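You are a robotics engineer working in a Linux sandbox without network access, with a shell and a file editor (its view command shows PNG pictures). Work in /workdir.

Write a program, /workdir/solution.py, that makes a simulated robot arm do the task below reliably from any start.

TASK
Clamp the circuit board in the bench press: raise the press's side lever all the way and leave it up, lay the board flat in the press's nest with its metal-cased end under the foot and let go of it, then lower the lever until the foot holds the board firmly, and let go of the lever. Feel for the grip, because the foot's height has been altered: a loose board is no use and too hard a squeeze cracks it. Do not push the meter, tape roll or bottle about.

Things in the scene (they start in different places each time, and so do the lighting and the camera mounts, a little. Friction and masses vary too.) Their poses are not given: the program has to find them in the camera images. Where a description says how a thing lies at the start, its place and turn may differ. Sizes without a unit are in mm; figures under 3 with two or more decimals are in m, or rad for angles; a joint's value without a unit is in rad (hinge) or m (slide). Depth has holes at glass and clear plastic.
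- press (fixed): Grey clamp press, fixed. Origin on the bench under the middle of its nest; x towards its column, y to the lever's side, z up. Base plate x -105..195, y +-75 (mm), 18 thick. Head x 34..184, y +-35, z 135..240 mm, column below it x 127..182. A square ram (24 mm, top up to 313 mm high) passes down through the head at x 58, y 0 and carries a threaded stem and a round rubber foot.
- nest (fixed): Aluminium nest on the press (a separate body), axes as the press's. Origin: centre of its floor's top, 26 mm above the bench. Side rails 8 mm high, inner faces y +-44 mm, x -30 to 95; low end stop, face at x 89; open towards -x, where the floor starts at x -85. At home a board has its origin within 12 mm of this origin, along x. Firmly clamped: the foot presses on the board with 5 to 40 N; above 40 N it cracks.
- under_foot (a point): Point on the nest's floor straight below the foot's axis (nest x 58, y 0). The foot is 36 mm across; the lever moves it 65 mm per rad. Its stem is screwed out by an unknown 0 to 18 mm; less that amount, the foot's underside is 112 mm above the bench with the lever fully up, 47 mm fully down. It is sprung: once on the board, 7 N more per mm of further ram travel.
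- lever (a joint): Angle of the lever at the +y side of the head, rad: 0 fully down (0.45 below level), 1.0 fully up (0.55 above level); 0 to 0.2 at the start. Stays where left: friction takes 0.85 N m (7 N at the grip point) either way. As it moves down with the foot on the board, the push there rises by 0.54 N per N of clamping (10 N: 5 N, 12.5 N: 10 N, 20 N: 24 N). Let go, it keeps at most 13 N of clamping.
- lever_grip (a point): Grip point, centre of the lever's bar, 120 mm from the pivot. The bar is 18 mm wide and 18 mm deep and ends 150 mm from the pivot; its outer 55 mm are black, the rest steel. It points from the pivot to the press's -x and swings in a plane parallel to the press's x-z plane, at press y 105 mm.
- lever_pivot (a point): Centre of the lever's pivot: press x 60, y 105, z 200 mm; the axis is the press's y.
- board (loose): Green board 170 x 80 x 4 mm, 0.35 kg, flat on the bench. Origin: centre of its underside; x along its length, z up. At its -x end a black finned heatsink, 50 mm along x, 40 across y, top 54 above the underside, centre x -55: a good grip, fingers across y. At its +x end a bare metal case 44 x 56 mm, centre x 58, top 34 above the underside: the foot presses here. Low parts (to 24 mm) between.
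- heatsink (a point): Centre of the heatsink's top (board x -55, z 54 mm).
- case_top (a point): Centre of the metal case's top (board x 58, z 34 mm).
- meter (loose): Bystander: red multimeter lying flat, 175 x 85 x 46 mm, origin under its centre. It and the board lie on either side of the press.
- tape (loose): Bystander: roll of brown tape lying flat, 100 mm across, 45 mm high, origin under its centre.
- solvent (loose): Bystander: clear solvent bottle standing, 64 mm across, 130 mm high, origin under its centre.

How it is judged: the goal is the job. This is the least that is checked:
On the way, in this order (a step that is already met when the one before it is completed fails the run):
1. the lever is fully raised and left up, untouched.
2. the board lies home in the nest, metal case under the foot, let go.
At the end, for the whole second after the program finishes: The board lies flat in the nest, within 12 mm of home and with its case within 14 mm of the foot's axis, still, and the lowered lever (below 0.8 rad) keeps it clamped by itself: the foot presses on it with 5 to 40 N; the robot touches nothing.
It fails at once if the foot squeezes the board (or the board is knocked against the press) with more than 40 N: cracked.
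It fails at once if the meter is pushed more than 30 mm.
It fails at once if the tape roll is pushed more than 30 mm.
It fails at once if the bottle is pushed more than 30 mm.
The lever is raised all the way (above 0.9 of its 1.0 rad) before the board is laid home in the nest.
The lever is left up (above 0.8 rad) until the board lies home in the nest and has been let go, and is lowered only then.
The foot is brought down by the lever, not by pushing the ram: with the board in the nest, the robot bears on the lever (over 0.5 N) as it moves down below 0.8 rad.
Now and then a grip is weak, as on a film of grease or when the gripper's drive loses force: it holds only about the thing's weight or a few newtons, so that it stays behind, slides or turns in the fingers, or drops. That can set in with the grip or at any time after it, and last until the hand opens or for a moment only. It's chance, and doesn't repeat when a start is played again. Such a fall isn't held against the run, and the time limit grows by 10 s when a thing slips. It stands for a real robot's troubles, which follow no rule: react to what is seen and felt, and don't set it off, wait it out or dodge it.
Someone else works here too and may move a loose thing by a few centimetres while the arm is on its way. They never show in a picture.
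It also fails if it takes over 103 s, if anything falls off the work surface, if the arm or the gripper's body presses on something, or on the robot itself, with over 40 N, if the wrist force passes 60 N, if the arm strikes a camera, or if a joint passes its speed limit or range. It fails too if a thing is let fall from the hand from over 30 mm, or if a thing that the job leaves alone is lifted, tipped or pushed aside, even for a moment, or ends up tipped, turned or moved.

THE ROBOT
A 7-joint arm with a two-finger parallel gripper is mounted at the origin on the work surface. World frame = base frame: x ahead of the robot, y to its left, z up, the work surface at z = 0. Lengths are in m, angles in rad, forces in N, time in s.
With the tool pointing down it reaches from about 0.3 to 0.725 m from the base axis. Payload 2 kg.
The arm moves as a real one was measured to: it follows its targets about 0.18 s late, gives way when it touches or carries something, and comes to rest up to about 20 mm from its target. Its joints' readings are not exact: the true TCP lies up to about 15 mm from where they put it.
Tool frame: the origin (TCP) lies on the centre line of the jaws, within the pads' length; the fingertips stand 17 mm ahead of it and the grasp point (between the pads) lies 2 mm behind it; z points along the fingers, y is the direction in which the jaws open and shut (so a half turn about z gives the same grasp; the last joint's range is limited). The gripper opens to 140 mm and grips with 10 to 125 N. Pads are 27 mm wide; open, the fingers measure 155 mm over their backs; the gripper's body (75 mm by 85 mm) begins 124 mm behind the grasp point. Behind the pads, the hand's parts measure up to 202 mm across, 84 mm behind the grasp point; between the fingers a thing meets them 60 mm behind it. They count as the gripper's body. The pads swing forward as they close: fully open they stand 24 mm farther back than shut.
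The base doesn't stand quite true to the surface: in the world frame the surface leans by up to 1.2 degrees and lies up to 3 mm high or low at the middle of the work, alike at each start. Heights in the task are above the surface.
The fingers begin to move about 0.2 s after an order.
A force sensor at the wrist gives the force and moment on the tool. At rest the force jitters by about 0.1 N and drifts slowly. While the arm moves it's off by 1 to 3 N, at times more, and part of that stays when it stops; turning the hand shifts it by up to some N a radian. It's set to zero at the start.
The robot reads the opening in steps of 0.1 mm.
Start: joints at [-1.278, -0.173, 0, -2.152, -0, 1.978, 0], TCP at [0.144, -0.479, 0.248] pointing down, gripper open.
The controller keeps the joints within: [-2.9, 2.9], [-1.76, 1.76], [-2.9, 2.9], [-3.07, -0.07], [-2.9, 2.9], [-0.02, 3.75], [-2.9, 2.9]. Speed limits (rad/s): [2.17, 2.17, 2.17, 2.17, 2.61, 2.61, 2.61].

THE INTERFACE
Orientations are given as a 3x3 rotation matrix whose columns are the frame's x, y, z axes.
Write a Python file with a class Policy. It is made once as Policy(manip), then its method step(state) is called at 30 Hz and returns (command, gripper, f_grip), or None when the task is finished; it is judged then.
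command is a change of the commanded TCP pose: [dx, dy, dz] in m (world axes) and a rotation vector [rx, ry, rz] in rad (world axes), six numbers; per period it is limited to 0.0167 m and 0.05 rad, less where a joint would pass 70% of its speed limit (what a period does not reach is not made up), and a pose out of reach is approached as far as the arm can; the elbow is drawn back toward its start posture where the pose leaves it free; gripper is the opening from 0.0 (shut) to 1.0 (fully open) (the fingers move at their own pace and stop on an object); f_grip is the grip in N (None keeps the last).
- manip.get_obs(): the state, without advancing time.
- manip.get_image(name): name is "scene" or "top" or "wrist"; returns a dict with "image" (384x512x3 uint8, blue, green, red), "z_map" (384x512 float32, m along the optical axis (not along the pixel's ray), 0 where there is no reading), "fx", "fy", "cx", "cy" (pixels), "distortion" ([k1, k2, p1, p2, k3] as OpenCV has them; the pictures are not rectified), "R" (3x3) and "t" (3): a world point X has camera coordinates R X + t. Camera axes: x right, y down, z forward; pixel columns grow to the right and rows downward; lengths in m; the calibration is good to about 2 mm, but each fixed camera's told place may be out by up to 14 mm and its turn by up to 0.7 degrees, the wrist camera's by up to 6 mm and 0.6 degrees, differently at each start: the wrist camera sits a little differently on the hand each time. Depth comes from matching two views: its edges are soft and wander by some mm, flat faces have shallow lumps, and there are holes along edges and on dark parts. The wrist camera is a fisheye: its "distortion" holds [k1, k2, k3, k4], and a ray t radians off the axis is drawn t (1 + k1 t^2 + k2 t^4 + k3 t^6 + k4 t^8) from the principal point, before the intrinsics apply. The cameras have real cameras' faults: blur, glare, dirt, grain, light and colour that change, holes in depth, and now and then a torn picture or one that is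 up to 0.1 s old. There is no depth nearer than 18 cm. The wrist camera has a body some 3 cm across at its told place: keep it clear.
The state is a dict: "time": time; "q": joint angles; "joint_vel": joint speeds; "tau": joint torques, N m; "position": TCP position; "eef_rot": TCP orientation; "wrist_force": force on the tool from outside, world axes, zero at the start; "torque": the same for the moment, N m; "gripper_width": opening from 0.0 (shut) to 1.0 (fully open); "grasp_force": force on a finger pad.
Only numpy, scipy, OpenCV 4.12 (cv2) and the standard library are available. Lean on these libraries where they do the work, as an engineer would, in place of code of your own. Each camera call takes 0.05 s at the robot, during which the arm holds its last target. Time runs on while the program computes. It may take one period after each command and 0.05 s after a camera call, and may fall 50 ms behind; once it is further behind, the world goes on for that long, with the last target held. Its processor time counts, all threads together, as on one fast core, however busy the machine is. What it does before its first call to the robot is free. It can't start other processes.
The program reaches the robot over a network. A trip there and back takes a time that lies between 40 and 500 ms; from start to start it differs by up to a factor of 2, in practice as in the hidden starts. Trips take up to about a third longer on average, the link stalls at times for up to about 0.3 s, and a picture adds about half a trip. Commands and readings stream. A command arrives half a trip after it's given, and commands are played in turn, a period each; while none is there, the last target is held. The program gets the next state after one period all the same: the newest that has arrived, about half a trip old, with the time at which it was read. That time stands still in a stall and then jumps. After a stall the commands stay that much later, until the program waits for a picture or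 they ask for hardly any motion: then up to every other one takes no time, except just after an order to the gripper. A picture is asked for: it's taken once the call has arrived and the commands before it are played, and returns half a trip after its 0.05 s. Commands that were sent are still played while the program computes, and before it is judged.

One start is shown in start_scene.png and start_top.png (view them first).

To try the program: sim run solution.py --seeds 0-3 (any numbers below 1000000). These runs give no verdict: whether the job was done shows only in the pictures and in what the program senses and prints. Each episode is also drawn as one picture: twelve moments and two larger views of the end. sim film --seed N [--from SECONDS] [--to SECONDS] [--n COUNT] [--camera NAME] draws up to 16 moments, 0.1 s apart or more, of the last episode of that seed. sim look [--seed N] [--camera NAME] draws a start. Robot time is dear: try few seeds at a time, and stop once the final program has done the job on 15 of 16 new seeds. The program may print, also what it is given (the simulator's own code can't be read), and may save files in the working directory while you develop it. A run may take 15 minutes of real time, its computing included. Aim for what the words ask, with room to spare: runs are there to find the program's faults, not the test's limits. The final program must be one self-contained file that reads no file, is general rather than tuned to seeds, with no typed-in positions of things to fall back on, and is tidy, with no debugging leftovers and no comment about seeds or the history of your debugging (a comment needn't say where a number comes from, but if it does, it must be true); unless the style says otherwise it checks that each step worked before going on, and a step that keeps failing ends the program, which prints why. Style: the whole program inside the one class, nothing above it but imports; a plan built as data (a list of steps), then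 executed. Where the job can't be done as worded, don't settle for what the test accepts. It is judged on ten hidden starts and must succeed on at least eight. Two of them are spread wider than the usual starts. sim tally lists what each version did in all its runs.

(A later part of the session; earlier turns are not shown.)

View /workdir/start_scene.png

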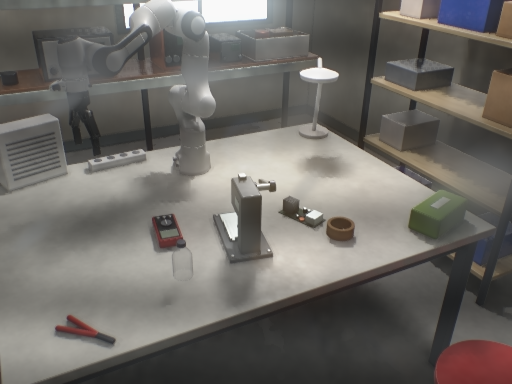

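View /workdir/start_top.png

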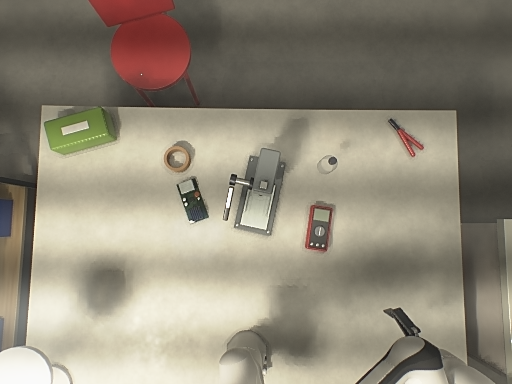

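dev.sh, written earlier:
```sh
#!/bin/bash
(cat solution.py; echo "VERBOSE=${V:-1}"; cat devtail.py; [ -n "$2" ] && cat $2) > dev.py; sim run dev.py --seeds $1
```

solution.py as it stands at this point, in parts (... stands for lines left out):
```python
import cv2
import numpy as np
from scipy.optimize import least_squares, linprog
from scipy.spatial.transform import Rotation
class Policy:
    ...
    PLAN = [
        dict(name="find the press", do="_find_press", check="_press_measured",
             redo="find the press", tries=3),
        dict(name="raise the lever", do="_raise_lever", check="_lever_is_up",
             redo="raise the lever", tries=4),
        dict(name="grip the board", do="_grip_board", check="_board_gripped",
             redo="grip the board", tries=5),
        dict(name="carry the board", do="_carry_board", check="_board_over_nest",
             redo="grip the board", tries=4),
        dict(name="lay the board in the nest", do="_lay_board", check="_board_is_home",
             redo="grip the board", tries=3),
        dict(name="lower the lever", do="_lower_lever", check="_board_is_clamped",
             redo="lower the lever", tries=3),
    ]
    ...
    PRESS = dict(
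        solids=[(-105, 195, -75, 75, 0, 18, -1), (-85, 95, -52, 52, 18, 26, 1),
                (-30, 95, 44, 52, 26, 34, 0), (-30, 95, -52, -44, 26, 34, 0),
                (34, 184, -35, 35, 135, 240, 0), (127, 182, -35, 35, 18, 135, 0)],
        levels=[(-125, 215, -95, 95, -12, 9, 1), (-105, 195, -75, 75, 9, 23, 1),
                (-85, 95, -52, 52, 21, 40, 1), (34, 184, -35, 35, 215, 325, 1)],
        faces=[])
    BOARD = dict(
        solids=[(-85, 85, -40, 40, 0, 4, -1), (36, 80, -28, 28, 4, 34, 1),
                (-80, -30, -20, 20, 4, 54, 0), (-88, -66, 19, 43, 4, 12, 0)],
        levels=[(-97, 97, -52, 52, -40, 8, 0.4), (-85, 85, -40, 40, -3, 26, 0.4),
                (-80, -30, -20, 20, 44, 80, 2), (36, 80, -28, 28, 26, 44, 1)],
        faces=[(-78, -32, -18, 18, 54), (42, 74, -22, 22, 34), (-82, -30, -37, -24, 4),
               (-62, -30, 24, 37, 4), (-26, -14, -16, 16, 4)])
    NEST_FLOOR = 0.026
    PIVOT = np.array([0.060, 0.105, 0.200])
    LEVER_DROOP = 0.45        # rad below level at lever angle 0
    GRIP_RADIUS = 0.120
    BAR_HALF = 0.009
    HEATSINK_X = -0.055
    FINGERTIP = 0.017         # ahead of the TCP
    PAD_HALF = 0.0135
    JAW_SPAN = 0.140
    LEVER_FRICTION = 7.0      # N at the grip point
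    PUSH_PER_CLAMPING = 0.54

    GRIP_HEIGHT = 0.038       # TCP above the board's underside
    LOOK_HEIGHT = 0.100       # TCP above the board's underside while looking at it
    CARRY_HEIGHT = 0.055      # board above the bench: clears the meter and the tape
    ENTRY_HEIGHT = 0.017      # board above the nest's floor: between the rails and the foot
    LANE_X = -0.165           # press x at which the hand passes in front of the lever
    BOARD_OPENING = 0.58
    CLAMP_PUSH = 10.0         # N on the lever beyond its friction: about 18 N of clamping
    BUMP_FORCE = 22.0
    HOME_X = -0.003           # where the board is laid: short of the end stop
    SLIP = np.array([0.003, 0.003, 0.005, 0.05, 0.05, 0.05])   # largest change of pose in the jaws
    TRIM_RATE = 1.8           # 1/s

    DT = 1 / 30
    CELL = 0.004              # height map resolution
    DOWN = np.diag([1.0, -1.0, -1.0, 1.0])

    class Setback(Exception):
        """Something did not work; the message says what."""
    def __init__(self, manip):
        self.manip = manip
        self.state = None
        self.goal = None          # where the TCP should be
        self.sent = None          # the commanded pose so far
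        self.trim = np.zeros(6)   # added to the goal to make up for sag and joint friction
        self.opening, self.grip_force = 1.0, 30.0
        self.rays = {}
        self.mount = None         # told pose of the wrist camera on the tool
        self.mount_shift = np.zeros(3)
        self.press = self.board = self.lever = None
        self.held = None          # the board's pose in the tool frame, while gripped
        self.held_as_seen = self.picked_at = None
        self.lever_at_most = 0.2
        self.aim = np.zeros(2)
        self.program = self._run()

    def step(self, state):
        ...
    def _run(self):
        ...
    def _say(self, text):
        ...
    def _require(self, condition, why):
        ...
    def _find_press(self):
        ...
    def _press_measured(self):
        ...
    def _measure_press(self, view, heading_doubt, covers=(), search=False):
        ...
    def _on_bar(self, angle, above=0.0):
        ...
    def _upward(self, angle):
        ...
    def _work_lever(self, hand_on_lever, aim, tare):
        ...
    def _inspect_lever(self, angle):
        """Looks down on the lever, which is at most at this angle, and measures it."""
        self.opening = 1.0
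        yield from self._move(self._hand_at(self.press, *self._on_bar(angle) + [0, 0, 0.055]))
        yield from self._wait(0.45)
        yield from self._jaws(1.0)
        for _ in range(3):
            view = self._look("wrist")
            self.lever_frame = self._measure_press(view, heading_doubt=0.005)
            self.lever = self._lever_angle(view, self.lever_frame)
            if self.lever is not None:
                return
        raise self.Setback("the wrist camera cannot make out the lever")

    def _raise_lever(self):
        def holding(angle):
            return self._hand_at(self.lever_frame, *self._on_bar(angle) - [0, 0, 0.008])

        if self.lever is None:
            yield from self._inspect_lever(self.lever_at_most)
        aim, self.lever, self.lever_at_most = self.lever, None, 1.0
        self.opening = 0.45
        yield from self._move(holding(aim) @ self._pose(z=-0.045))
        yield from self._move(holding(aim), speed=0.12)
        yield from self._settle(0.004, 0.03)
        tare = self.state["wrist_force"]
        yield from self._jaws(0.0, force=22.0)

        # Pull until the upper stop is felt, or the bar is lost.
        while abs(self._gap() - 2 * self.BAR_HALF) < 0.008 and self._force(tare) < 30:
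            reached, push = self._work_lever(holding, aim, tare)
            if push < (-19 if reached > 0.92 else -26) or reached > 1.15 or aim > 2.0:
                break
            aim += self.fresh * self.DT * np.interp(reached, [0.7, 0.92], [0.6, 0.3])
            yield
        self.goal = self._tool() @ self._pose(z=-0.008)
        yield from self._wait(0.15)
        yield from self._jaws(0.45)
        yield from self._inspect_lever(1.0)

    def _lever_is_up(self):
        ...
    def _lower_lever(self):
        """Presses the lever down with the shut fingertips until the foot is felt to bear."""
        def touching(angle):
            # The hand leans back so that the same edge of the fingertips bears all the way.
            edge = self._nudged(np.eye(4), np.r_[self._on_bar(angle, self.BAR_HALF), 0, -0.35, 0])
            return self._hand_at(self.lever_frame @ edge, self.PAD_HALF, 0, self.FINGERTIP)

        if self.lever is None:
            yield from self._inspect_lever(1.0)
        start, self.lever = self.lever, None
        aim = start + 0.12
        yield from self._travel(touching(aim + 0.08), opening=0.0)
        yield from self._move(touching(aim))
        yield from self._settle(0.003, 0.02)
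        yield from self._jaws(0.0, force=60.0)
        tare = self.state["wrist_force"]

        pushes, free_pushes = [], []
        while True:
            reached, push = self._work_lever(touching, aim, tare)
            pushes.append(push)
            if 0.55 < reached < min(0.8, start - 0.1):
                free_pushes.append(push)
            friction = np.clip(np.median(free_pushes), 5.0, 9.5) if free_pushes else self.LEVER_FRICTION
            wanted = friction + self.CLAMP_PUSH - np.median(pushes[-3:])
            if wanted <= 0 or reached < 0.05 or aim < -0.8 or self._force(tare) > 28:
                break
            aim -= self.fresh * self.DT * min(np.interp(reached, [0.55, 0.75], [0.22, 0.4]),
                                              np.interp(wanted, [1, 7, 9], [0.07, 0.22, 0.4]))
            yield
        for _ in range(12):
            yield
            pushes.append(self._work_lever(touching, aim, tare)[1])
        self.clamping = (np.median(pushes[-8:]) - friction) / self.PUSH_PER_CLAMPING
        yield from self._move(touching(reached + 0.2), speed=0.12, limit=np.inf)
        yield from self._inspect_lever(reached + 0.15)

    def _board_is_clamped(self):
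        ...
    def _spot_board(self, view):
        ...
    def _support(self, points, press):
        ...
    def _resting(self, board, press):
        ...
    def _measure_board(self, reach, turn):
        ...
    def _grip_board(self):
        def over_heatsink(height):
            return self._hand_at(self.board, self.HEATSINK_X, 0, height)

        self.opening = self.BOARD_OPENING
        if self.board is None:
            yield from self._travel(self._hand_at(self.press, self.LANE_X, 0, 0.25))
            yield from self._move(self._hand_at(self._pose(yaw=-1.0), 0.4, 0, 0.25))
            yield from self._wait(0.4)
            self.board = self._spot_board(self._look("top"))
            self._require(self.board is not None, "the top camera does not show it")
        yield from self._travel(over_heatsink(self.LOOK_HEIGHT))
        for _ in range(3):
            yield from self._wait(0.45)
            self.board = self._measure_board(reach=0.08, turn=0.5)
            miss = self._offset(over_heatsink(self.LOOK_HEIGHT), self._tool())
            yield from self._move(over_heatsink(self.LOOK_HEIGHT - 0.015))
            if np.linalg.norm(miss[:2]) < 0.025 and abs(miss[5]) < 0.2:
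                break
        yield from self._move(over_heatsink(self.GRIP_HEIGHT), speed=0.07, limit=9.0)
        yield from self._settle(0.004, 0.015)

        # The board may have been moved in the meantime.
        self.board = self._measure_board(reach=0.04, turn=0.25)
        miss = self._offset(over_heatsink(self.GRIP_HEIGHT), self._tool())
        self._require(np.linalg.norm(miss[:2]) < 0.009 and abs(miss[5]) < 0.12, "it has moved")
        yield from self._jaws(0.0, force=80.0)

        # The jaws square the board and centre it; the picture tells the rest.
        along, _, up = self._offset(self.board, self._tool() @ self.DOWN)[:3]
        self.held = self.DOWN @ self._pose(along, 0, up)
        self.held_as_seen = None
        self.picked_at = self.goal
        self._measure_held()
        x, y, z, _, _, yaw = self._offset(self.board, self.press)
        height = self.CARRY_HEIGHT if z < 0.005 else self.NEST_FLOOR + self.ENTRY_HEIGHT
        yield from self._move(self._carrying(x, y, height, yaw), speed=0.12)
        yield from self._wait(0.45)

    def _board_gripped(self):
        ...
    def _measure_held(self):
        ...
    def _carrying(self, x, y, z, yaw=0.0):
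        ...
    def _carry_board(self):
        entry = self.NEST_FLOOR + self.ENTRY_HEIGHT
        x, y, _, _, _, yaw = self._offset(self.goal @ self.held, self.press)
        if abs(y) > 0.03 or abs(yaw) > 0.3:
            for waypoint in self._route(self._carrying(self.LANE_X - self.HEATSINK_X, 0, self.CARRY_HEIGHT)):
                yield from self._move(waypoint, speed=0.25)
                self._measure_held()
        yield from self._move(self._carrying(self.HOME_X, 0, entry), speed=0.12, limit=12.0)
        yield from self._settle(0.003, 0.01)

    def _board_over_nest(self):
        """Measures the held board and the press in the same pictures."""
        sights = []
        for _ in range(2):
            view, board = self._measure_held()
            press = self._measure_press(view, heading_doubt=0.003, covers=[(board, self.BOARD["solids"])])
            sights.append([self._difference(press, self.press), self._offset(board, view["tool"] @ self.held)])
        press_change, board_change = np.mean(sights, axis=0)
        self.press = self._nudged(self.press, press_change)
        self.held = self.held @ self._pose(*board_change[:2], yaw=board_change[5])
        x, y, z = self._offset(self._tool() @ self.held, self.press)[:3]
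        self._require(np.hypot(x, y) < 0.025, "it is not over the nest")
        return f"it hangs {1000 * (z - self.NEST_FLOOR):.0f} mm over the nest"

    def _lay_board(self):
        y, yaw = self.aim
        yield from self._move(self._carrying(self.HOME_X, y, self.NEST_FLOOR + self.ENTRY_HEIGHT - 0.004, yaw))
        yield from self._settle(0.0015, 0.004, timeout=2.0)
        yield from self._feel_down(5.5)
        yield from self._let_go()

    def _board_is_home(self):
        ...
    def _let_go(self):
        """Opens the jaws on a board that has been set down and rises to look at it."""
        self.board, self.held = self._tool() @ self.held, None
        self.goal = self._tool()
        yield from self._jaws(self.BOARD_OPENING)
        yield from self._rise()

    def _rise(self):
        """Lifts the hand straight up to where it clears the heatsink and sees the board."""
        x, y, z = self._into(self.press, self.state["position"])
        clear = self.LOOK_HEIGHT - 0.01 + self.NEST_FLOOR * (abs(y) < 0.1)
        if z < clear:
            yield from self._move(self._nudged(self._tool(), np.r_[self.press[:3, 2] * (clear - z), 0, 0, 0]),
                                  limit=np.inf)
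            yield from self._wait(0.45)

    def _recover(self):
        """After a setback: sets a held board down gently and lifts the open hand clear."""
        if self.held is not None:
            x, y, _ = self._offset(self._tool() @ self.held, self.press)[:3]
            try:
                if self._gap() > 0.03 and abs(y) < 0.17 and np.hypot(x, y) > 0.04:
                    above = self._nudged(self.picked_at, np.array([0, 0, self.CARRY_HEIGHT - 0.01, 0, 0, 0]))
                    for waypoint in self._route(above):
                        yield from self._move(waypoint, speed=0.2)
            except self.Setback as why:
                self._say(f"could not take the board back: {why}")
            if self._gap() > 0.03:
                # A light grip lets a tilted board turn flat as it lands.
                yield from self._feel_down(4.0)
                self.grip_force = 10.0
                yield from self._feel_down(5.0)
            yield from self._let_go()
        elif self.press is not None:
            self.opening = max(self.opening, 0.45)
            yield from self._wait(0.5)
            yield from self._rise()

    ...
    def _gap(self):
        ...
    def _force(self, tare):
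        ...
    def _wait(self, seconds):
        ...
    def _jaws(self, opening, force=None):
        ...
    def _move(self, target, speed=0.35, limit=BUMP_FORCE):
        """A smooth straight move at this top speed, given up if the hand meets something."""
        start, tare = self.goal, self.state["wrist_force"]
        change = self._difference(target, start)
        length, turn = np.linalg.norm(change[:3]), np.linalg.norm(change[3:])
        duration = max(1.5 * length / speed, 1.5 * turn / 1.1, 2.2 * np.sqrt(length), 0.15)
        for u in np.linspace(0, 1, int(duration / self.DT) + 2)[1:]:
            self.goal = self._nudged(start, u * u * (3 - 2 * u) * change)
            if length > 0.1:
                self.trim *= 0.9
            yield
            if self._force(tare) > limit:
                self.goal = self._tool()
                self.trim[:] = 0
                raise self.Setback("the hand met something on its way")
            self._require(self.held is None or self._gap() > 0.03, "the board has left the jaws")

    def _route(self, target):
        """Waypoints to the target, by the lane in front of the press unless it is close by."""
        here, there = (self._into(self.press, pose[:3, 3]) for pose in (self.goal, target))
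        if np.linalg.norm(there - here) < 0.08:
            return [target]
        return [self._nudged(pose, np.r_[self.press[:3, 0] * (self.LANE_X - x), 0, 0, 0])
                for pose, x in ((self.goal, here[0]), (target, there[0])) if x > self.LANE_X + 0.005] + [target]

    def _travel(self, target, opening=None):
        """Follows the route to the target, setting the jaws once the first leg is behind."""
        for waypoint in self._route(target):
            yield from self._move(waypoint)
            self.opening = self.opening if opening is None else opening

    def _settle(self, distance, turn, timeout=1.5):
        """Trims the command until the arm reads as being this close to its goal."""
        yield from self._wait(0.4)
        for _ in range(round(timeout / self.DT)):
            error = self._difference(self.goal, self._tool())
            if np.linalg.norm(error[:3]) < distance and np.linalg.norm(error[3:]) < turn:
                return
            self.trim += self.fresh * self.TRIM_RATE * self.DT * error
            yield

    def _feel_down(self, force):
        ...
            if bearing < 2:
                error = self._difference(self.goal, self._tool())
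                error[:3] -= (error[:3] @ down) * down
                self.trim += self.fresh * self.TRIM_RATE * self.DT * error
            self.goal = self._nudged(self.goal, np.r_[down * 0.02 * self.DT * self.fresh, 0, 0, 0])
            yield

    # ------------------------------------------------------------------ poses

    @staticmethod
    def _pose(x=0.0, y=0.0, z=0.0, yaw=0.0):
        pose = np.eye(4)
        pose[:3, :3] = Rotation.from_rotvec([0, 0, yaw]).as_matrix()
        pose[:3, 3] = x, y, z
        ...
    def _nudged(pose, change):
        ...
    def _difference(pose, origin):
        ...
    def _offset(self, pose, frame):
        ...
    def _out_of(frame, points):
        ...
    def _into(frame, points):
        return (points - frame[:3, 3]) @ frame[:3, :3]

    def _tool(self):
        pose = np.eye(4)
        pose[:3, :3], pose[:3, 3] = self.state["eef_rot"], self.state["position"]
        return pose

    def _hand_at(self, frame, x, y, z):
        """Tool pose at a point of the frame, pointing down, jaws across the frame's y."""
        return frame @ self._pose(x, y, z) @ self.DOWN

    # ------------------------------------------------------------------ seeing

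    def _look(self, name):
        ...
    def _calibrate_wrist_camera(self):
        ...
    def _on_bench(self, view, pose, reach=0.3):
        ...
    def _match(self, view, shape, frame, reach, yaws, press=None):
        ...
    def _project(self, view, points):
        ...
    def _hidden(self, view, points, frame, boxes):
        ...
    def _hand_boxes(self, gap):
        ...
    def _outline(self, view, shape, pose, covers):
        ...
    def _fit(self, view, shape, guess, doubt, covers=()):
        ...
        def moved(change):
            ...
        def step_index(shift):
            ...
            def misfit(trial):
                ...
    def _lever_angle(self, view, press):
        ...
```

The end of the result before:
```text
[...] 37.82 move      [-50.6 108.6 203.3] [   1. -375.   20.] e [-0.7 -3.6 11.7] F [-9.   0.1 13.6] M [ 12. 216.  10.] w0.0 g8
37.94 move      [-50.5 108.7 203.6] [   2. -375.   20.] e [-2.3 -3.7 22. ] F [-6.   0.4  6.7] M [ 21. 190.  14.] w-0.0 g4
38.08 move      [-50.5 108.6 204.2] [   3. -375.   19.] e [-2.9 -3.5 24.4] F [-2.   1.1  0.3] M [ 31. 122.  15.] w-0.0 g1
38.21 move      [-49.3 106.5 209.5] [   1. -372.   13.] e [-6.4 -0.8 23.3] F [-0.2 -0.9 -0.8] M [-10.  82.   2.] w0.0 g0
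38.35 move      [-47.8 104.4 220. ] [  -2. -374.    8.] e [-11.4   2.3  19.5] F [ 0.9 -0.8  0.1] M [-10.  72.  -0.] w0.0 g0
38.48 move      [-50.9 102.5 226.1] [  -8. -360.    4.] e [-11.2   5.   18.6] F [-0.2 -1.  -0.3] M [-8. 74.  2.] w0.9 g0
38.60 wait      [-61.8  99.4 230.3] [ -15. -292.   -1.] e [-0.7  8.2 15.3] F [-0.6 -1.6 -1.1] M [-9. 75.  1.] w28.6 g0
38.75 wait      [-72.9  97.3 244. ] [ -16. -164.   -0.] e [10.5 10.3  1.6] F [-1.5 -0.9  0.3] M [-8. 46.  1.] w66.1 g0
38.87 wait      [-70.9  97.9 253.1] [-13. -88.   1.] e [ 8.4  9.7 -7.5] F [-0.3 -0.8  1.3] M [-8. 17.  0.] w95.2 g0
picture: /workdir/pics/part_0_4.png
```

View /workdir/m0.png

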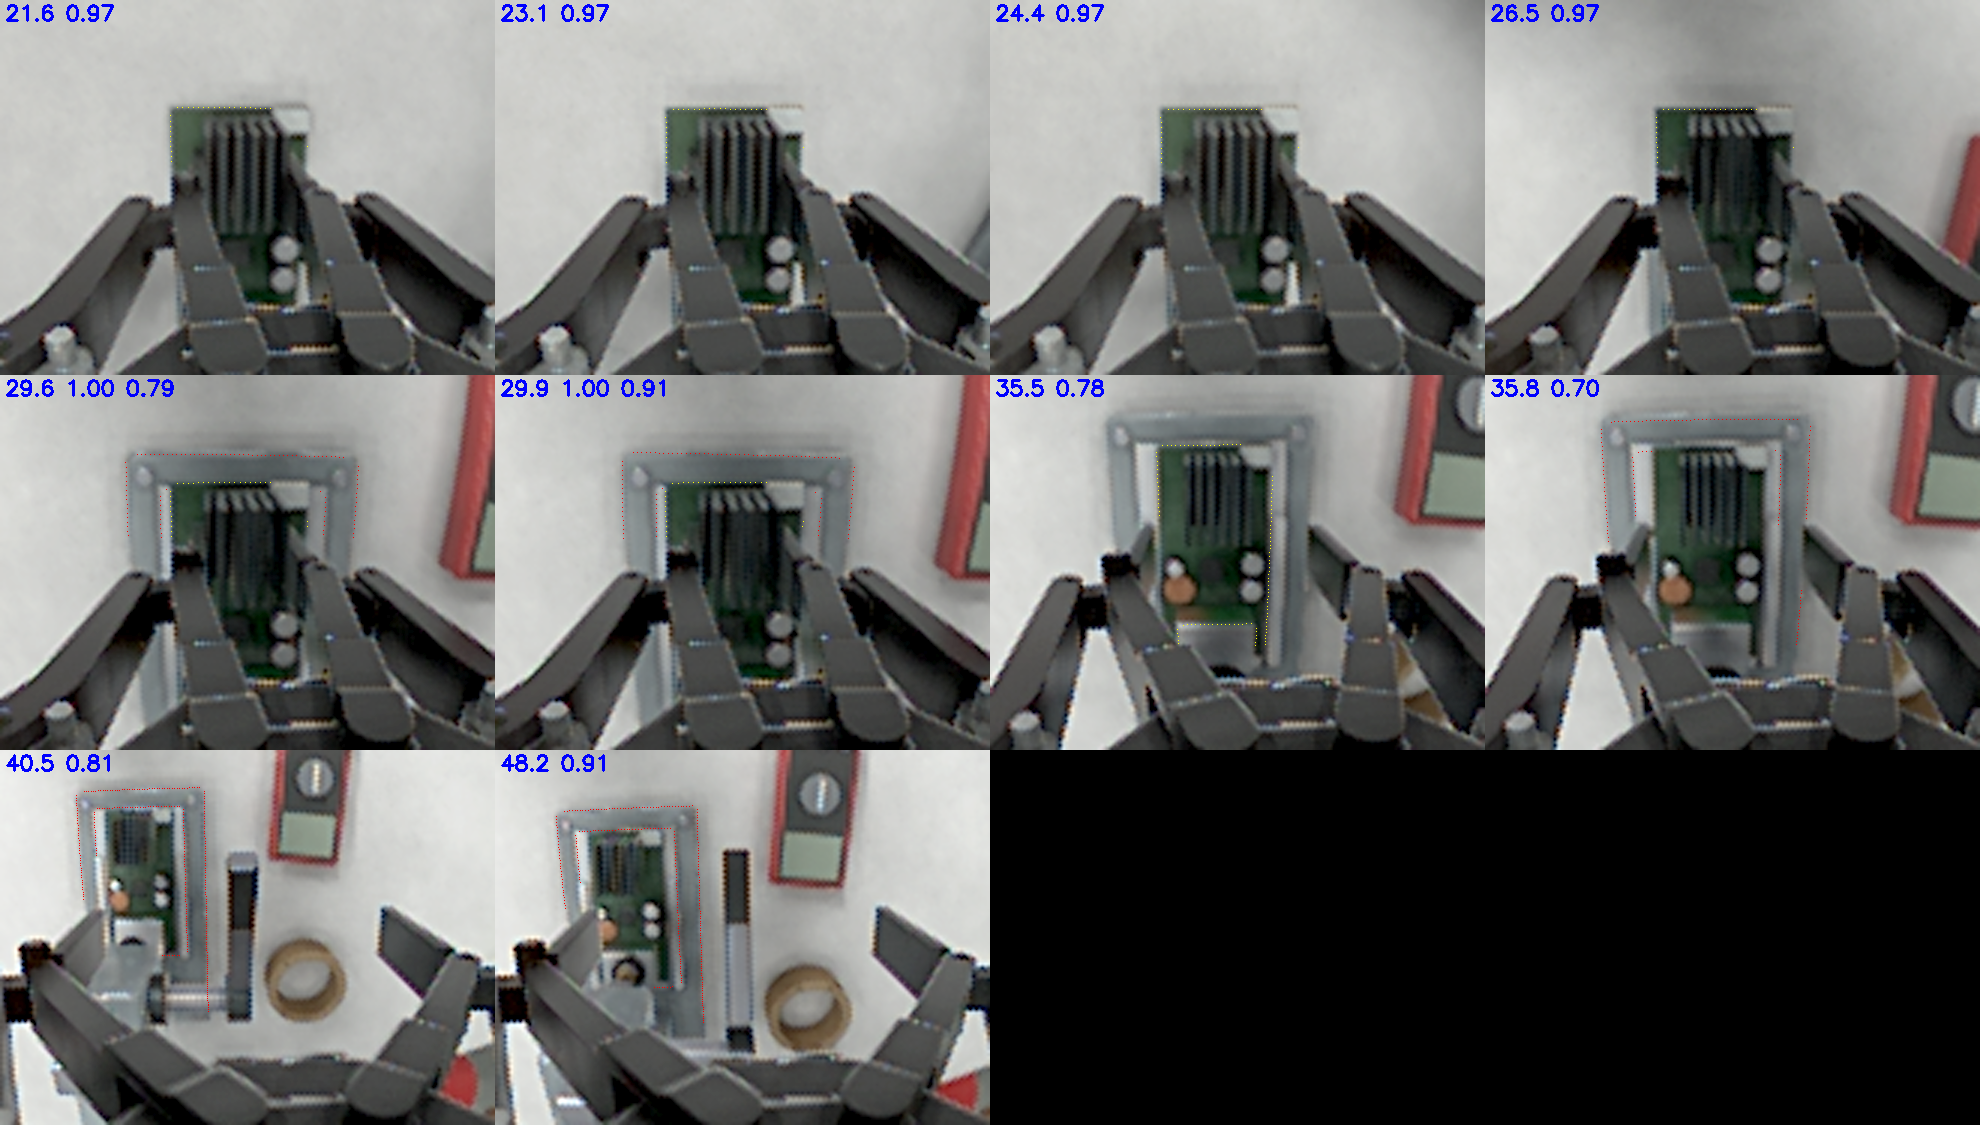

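```bash
cd /workdir; python3 - <<'E'
s=open('solution.py').read()
def rep(a,b):
    global s
    assert s.count(a)==1,(a,s.count(a)); s=s.replace(a,b)
rep("""        yield from self._travel(touching(aim + 0.08), opening=0.0)
        yield from self._move(touching(aim))
        yield from self._settle(0.003, 0.02)
""","""        yield from self._travel(self._raised(touching(aim), 0.045), opening=0.0)
        yield from self._move(touching(aim), speed=0.1)
        yield from self._settle(self.NEAR)
""")
rep("""        yield from self._move(holding(aim) @ self._pose(z=-0.045))
        yield from self._move(holding(aim), speed=0.12)
        yield from self._settle(0.004, 0.03)
""","""        yield from self._move(self._raised(holding(aim), 0.045))
        yield from self._move(holding(aim), speed=0.12)
        yield from self._settle(self.NEAR)
""")
rep("self.goal = self._tool() @ self._pose(z=-0.008)","self.goal = self._raised(self._tool(), 0.008)")
rep("self._settle(0.004, 0.015)","self._settle(self.NEAR)")
rep("self._settle(0.003, 0.01)","self._settle(self.NEAR)")
rep("self._settle(0.0015, 0.004, timeout=2.0)","self._settle(self.EXACT, timeout=3.5)")
rep("    TRIM_RATE = 1.8           # 1/s\n","    NEAR = np.array([0.004, 0.003, 0.004, 0.02, 0.02, 0.02])\n    EXACT = np.array([0.003, 0.0007, 0.003, 0.01, 0.01, 0.004])\n    INNER_REACH = 0.29\n")
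rep("LANE_X = -0.165","LANE_X = -0.175")
a=s.index("    def _settle"); b=s.index("    # ------------------------------------------------------------------ poses")
s=s[:a]+'''    def _trim_towards_goal(self, error, last_error):
        """One period of proportional-integral control on the arm's own readings."""
        self.trim += 0.45 * (error - last_error) + self.fresh * 2.0 * self.DT * error

    def _settle(self, tolerance, timeout=1.5):
        """Trims the command until the arm stays this close to its goal, in the tool's axes."""
        yield from self._wait(0.35)
        last_error, calm = np.zeros(6), 0
        for _ in range(round(timeout / self.DT)):
            calm = calm + self.fresh if (abs(self._offset(self.goal, self._tool())) < tolerance).all() else 0
            if calm >= 5:
                return
            error = self._difference(self.goal, self._tool())
            self._trim_towards_goal(error, last_error)
            last_error = error
            yield

    def _feel_down(self, force):
        """Lowers the hand slowly, holding its line, until it bears with this much more force."""
        tare, up = self.state["wrist_force"], self.press[:3, 2]
        last_error = None
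        for _ in range(round(6 / self.DT)):
            bearing = (self.state["wrist_force"] - tare) @ up
            if bearing > force:
                return
            error = self._difference(self.goal, self._tool())
            error[:3] -= (error[:3] @ up) * up
            if bearing < 2 and last_error is not None:
                self._trim_towards_goal(error, last_error)
            last_error = error
            self.goal = self._raised(self.goal, -0.02 * self.DT * self.fresh)
            yield

'''+s[b:]
rep("""        self.goal = self._tool()
        yield from self._jaws(self.BOARD_OPENING)""","""        self.goal = self._raised(self.goal, self.state["position"][2] - self.goal[2, 3])
        yield from self._jaws(self.BOARD_OPENING)""")
rep("""            yield from self._move(self._nudged(self._tool(), np.r_[self.press[:3, 2] * (clear - z), 0, 0, 0]),
                                  limit=np.inf)
""","""            yield from self._move(self._raised(self.goal, clear - z), speed=0.12, limit=np.inf)
""")
rep("""                    above = self._nudged(self.picked_at, np.array([0, 0, self.CARRY_HEIGHT - 0.01, 0, 0, 0]))
                    for waypoint in self._route(above):""","""                    for waypoint in self._route(self._raised(self.picked_at, self.CARRY_HEIGHT)):""")
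rep("""            if length > 0.1:
                self.trim *= 0.9
""","""            if length > 0.03:
                self.trim *= 0.92
""")
rep("""    def _hand_at(""","""    def _raised(self, pose, height):
        return self._nudged(pose, np.r_[height * self.press[:3, 2], 0, 0, 0])

    def _hand_at(""")
a=s.index("    def _route"); b=s.index("    def _travel")
s=s[:a]+'''    def _route(self, target):
        """Waypoints to the target, by the lane in front of the press unless it is close by."""
        if np.linalg.norm(self._difference(target, self.goal)[:3]) < 0.08:
            return [target]
        waypoints = []
        for pose in (self.goal, target):
            back = self._into(self.press, pose[:3, 3])[0] - self.LANE_X
            if back > 0.005:
                waypoints.append(self._nudged(pose, np.r_[-back * self.press[:3, 0], 0, 0, 0]))
        return waypoints + [target]

'''+s[b:]
rep("""        start, tare = self.goal, self.state["wrist_force"]
        change""","""        start, tare = self.goal, self.state["wrist_force"]
        change""")
rep("""            self.goal = self._nudged(start, u * u * (3 - 2 * u) * change)
""","""            self.goal = self._nudged(start, u * u * (3 - 2 * u) * change)
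            self.goal[:2, 3] *= max(1.0, self.INNER_REACH / np.linalg.norm(self.goal[:2, 3]))
""")
rep("""            self.lever_frame = self._measure_press(view, heading_doubt=0.005)
            self.lever = self._lever_angle(view, self.lever_frame)
            if self.lever is not None:
                return
""","""            self.lever_frame = self._measure_press(view, heading_doubt=0.005)
            self.lever = self._lever_angle(view, self.lever_frame)
            if self.lever is not None:
                # The press's place is taken from this view, its heading from all views so far.
                self.press_views += 1
                turn = self._offset(self.press, self.lever_frame)[5]
                self.press = self.lever_frame @ self._pose(yaw=turn * (1 - 1 / self.press_views))
                return
""")
rep("        self.lever_at_most = 0.2\n","        self.lever_at_most = 0.2\n        self.press_views = 1\n")
rep("heading_doubt=0.003, covers=[(board,","heading_doubt=0.001, covers=[(board,")
rep("""        yield from self._move(touching(reached + 0.2), speed=0.12, limit=np.inf)""","""        yield from self._move(self._raised(touching(reached), 0.035), speed=0.12, limit=np.inf)""")
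open('solution.py','w').write(s)
E
cat >> devtail.py <<'E'
    def _let_go(s):
        print('   release err',s._offset(s.goal,s._tool())*1e3,'board',s._offset(s._tool()@s.held,s.press)*1e3)
        yield from super()._let_go()
E
V=0 ./dev.sh 6-13
```

```text
seed 6: ran (44.43 s, 0.9 s of it while the program computed)
  peaks (forces smoothed over 0.04 s; joint_speed as a share of its limit): {'wrist_N': 21.23, 'joint_speed': 0.53}
  printed:
    data/d_14082439.pkl
       top match 0.52
       top match 0.46
    [  3.6 s] find the press: it stands at [ 0.6 -0. ]
    [ 13.4 s] raise the lever: it is at 1.00 rad
    [ 22.2 s] grip the board: it hangs level, with the jaws 37 mm apart
    [ 27.2 s] carry the board: it hangs 19 mm over the nest
       release err [ 2.3  1.2 11.8 -5.5 -3.3  2.8] board [-5.3  1.5 26.9  5.5 -3.3  2.8]
    [ 32.4 s] lay the board in the nest: it lies -7.2 mm along, 1.4 mm across and -1.0 mm up, -0.024 0.033
    [ 43.0 s] lower the lever: pressed to 23 N, let go, and it stays at 0.20 rad
seed 7: ran (46.26 s, 0.75 s of it while the program computed)
  peaks (forces smoothed over 0.04 s; joint_speed as a share of its limit): {'wrist_N': 21.47, 'joint_speed': 0.41}
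  printed:
    data/d_14082533.pkl
       top match 0.54
       top match 0.55
    [  3.7 s] find the press: it stands at [0.5 0.1]
    [ 13.6 s] raise the lever: it is at 1.00 rad
    [ 23.6 s] grip the board: it hangs level, with the jaws 37 mm apart
    [ 31.0 s] carry the board: it hangs 18 mm over the nest
       release err [-0.7 -0.1  7.   0.6  0.9 -0.1] board [-2.4 -0.1 26.  -0.6  0.9 -0.1]
    [ 34.8 s] lay the board in the nest: it lies -3.3 mm along, -0.5 mm across and -1.9 mm up, -0.019 -0.008
    [ 44.8 s] lower the lever: pressed to 21 N, let go, and it stays at 0.29 rad
seed 8: ran (47.29 s, 0.89 s of it while the program computed)
  peaks (forces smoothed over 0.04 s; joint_speed as a share of its limit): {'wrist_N': 24.38, 'joint_speed': 0.47}; upsets: ['board was moved 16 mm at 17.4 s']
  printed:
    data/d_14082580.pkl
       top match 0.51
       top match 0.47
    [  3.6 s] find the press: it stands at [0.5 0. ]
    [ 14.3 s] raise the lever: it is at 1.00 rad
    [ 24.6 s] grip the board: it hangs level, with the jaws 37 mm apart
    [ 31.7 s] carry the board: it hangs 18 mm over the nest
       release err [-4.  -0.5 11.4  0.7 -3.8 -0.1] board [ 1.1 -0.5 26.  -0.7 -3.8 -0.1]
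    [ 35.7 s] lay the board in the nest: it lies 1.9 mm along, 1.3 mm across and -0.6 mm up, -0.006 0.036
    [ 45.8 s] lower the lever: pressed to 26 N, let go, and it stays at 0.27 rad
seed 9: ran (45.41 s, 0.88 s of it while the program computed)
  peaks (forces smoothed over 0.04 s; joint_speed as a share of its limit): {'wrist_N': 21.19, 'joint_speed': 0.47}; upsets: ['board was moved 22 mm at 15.8 s']
  printed:
    data/d_14082653.pkl
       top match 0.43
       top match 0.47
    [  3.5 s] find the press: it stands at [ 0.6 -0.2]
    [ 12.9 s] raise the lever: it is at 0.99 rad
    [ 22.1 s] grip the board: it hangs level, with the jaws 37 mm apart
    [ 29.4 s] carry the board: it hangs 20 mm over the nest
       release err [-1.4  0.3 15.3 -3.1 -3.8 -1.4] board [-1.5  0.3 25.9  3.1 -3.8 -1.4]
    [ 34.0 s] lay the board in the nest: it lies -2.0 mm along, 2.2 mm across and -0.8 mm up, -0.019 0.058
    [ 44.0 s] lower the lever: pressed to 25 N, let go, and it stays at 0.35 rad
seed 10: ran (42.48 s, 0.89 s of it while the program computed)
  peaks (forces smoothed over 0.04 s; joint_speed as a share of its limit): {'wrist_N': 22.42, 'joint_speed': 0.53}
  printed:
    data/d_14122595.pkl
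       top match 0.52
       top match 0.5
    [  3.6 s] find the press: it stands at [ 0.6 -0.1]
    [ 13.8 s] raise the lever: it is at 1.00 rad
    [ 21.9 s] grip the board: it hangs level, with the jaws 38 mm apart
    [ 26.3 s] carry the board: it hangs 19 mm over the nest
       release err [ 0.7 -0.6  9.6  2.3  3.6  0.6] board [-3.8 -0.6 25.7 -2.3  3.7  0.6]
    [ 30.6 s] lay the board in the nest: it lies -5.9 mm along, 1.6 mm across and -1.1 mm up, -0.004 0.039
    [ 41.0 s] lower the lever: pressed to 23 N, let go, and it stays at 0.25 rad
seed 11: ran (52.44 s, 1.01 s of it while the program computed)
  peaks (forces smoothed over 0.04 s; joint_speed as a share of its limit): {'wrist_N': 22.25, 'joint_speed': 0.52}
  printed:
    data/d_14124279.pkl
       top match 0.46
       top match 0.53
    [  3.1 s] find the press: it stands at [ 0.6 -0.1]
    [ 12.8 s] raise the lever: it is at 1.00 rad
    [ 22.3 s] could not grip the board: the heatsink is not in the jaws
       release err [-3.6 -6.  -3.5 17.4 -9.2 -4.5] board [   6.2 -316.3   52.2  -15.8  -11.8  298.3]
    [ 29.9 s] grip the board: it hangs level, with the jaws 38 mm apart
    [ 36.0 s] carry the board: it hangs 16 mm over the nest
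       release err [-1.4 -0.4 11.7  1.8 -2.5  0.3] board [-1.6 -0.5 25.5 -1.8 -2.5  0.3]
    [ 40.5 s] lay the board in the nest: it lies -1.9 mm along, 0.3 mm across and -1.1 mm up, -0.012 0.017
    [ 51.0 s] lower the lever: pressed to 24 N, let go, and it stays at 0.23 rad
seed 12: ran (69.27 s, 0.89 s of it while the program computed)
  peaks (forces smoothed over 0.04 s; joint_speed as a share of its limit): {'wrist_N': 20.48, 'joint_speed': 0.52}
  printed:
    data/d_14124896.pkl
       top match 0.56
       top match 0.51
    [  4.0 s] find the press: it stands at [0.5 0.1]
    [ 13.4 s] raise the lever: it is at 1.01 rad
    [ 23.3 s] grip the board: it hangs level, with the jaws 37 mm apart
    [ 30.7 s] could not carry the board: it has slipped in the jaws
       release err [-2.4  0.7 26.6 -1.6 -6.2 -0.4] board [-0.5  0.7 24.7  1.6 -6.2 -0.4]
    [ 41.5 s] could not grip the board: it has slipped in the jaws
       release err [-0.2  1.5  8.1 -5.   0.3  1.9] board [ 0.9  2.5 27.1  5.   0.3  8.3]
    [ 50.0 s] grip the board: it hangs level, with the jaws 37 mm apart
    [ 51.8 s] carry the board: it hangs 18 mm over the nest
       release err [-1.1  0.6 13.1  0.1  0.8  0.2] board [-1.9  0.6 26.7 -0.1  0.8  0.2]
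    [ 57.6 s] lay the board in the nest: it lies 0.6 mm along, 0.7 mm across and -1.0 mm up, -0.005 0.018
    [ 67.8 s] lower the lever: pressed to 24 N, let go, and it stays at 0.34 rad
seed 13: ran (46.54 s, 0.95 s of it while the program computed)
  peaks (forces smoothed over 0.04 s; joint_speed as a share of its limit): {'wrist_N': 24.0, 'joint_speed': 0.56}; upsets: ['board was moved 32 mm at 2.3 s']
  printed:
    data/d_14126527.pkl
       top match 0.52
       top match 0.47
    [  3.5 s] find the press: it stands at [ 0.6 -0.1]
    [ 12.8 s] raise the lever: it is at 0.99 rad
    [ 23.7 s] grip the board: it hangs level, with the jaws 37 mm apart
    [ 29.2 s] carry the board: it hangs 19 mm over the nest
       release err [-3.6 -1.  16.   6.2 -0.9 -3.3] board [ 0.6 -1.3 25.1 -6.2 -0.9 -3.3]
    [ 33.5 s] lay the board in the nest: it lies 3.1 mm along, -3.2 mm across and -1.9 mm up, -0.014 -0.016
    [ 45.1 s] lower the lever: pressed to 24 N, let go, and it stays at 0.16 rad
seed 6 drawn, picture: /workdir/pics/film_19_6.png
seed 7 drawn, picture: /workdir/pics/film_19_7.png
seed 8 drawn, picture: /workdir/pics/film_19_8.png
seed 9 drawn, picture: /workdir/pics/film_19_9.png
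seed 10 drawn, picture: /workdir/pics/film_19_10.png
seed 11 drawn, picture: /workdir/pics/film_19_11.png
seed 12 drawn, picture: /workdir/pics/film_19_12.png
seed 13 drawn, picture: /workdir/pics/film_19_13.png
8 run
```

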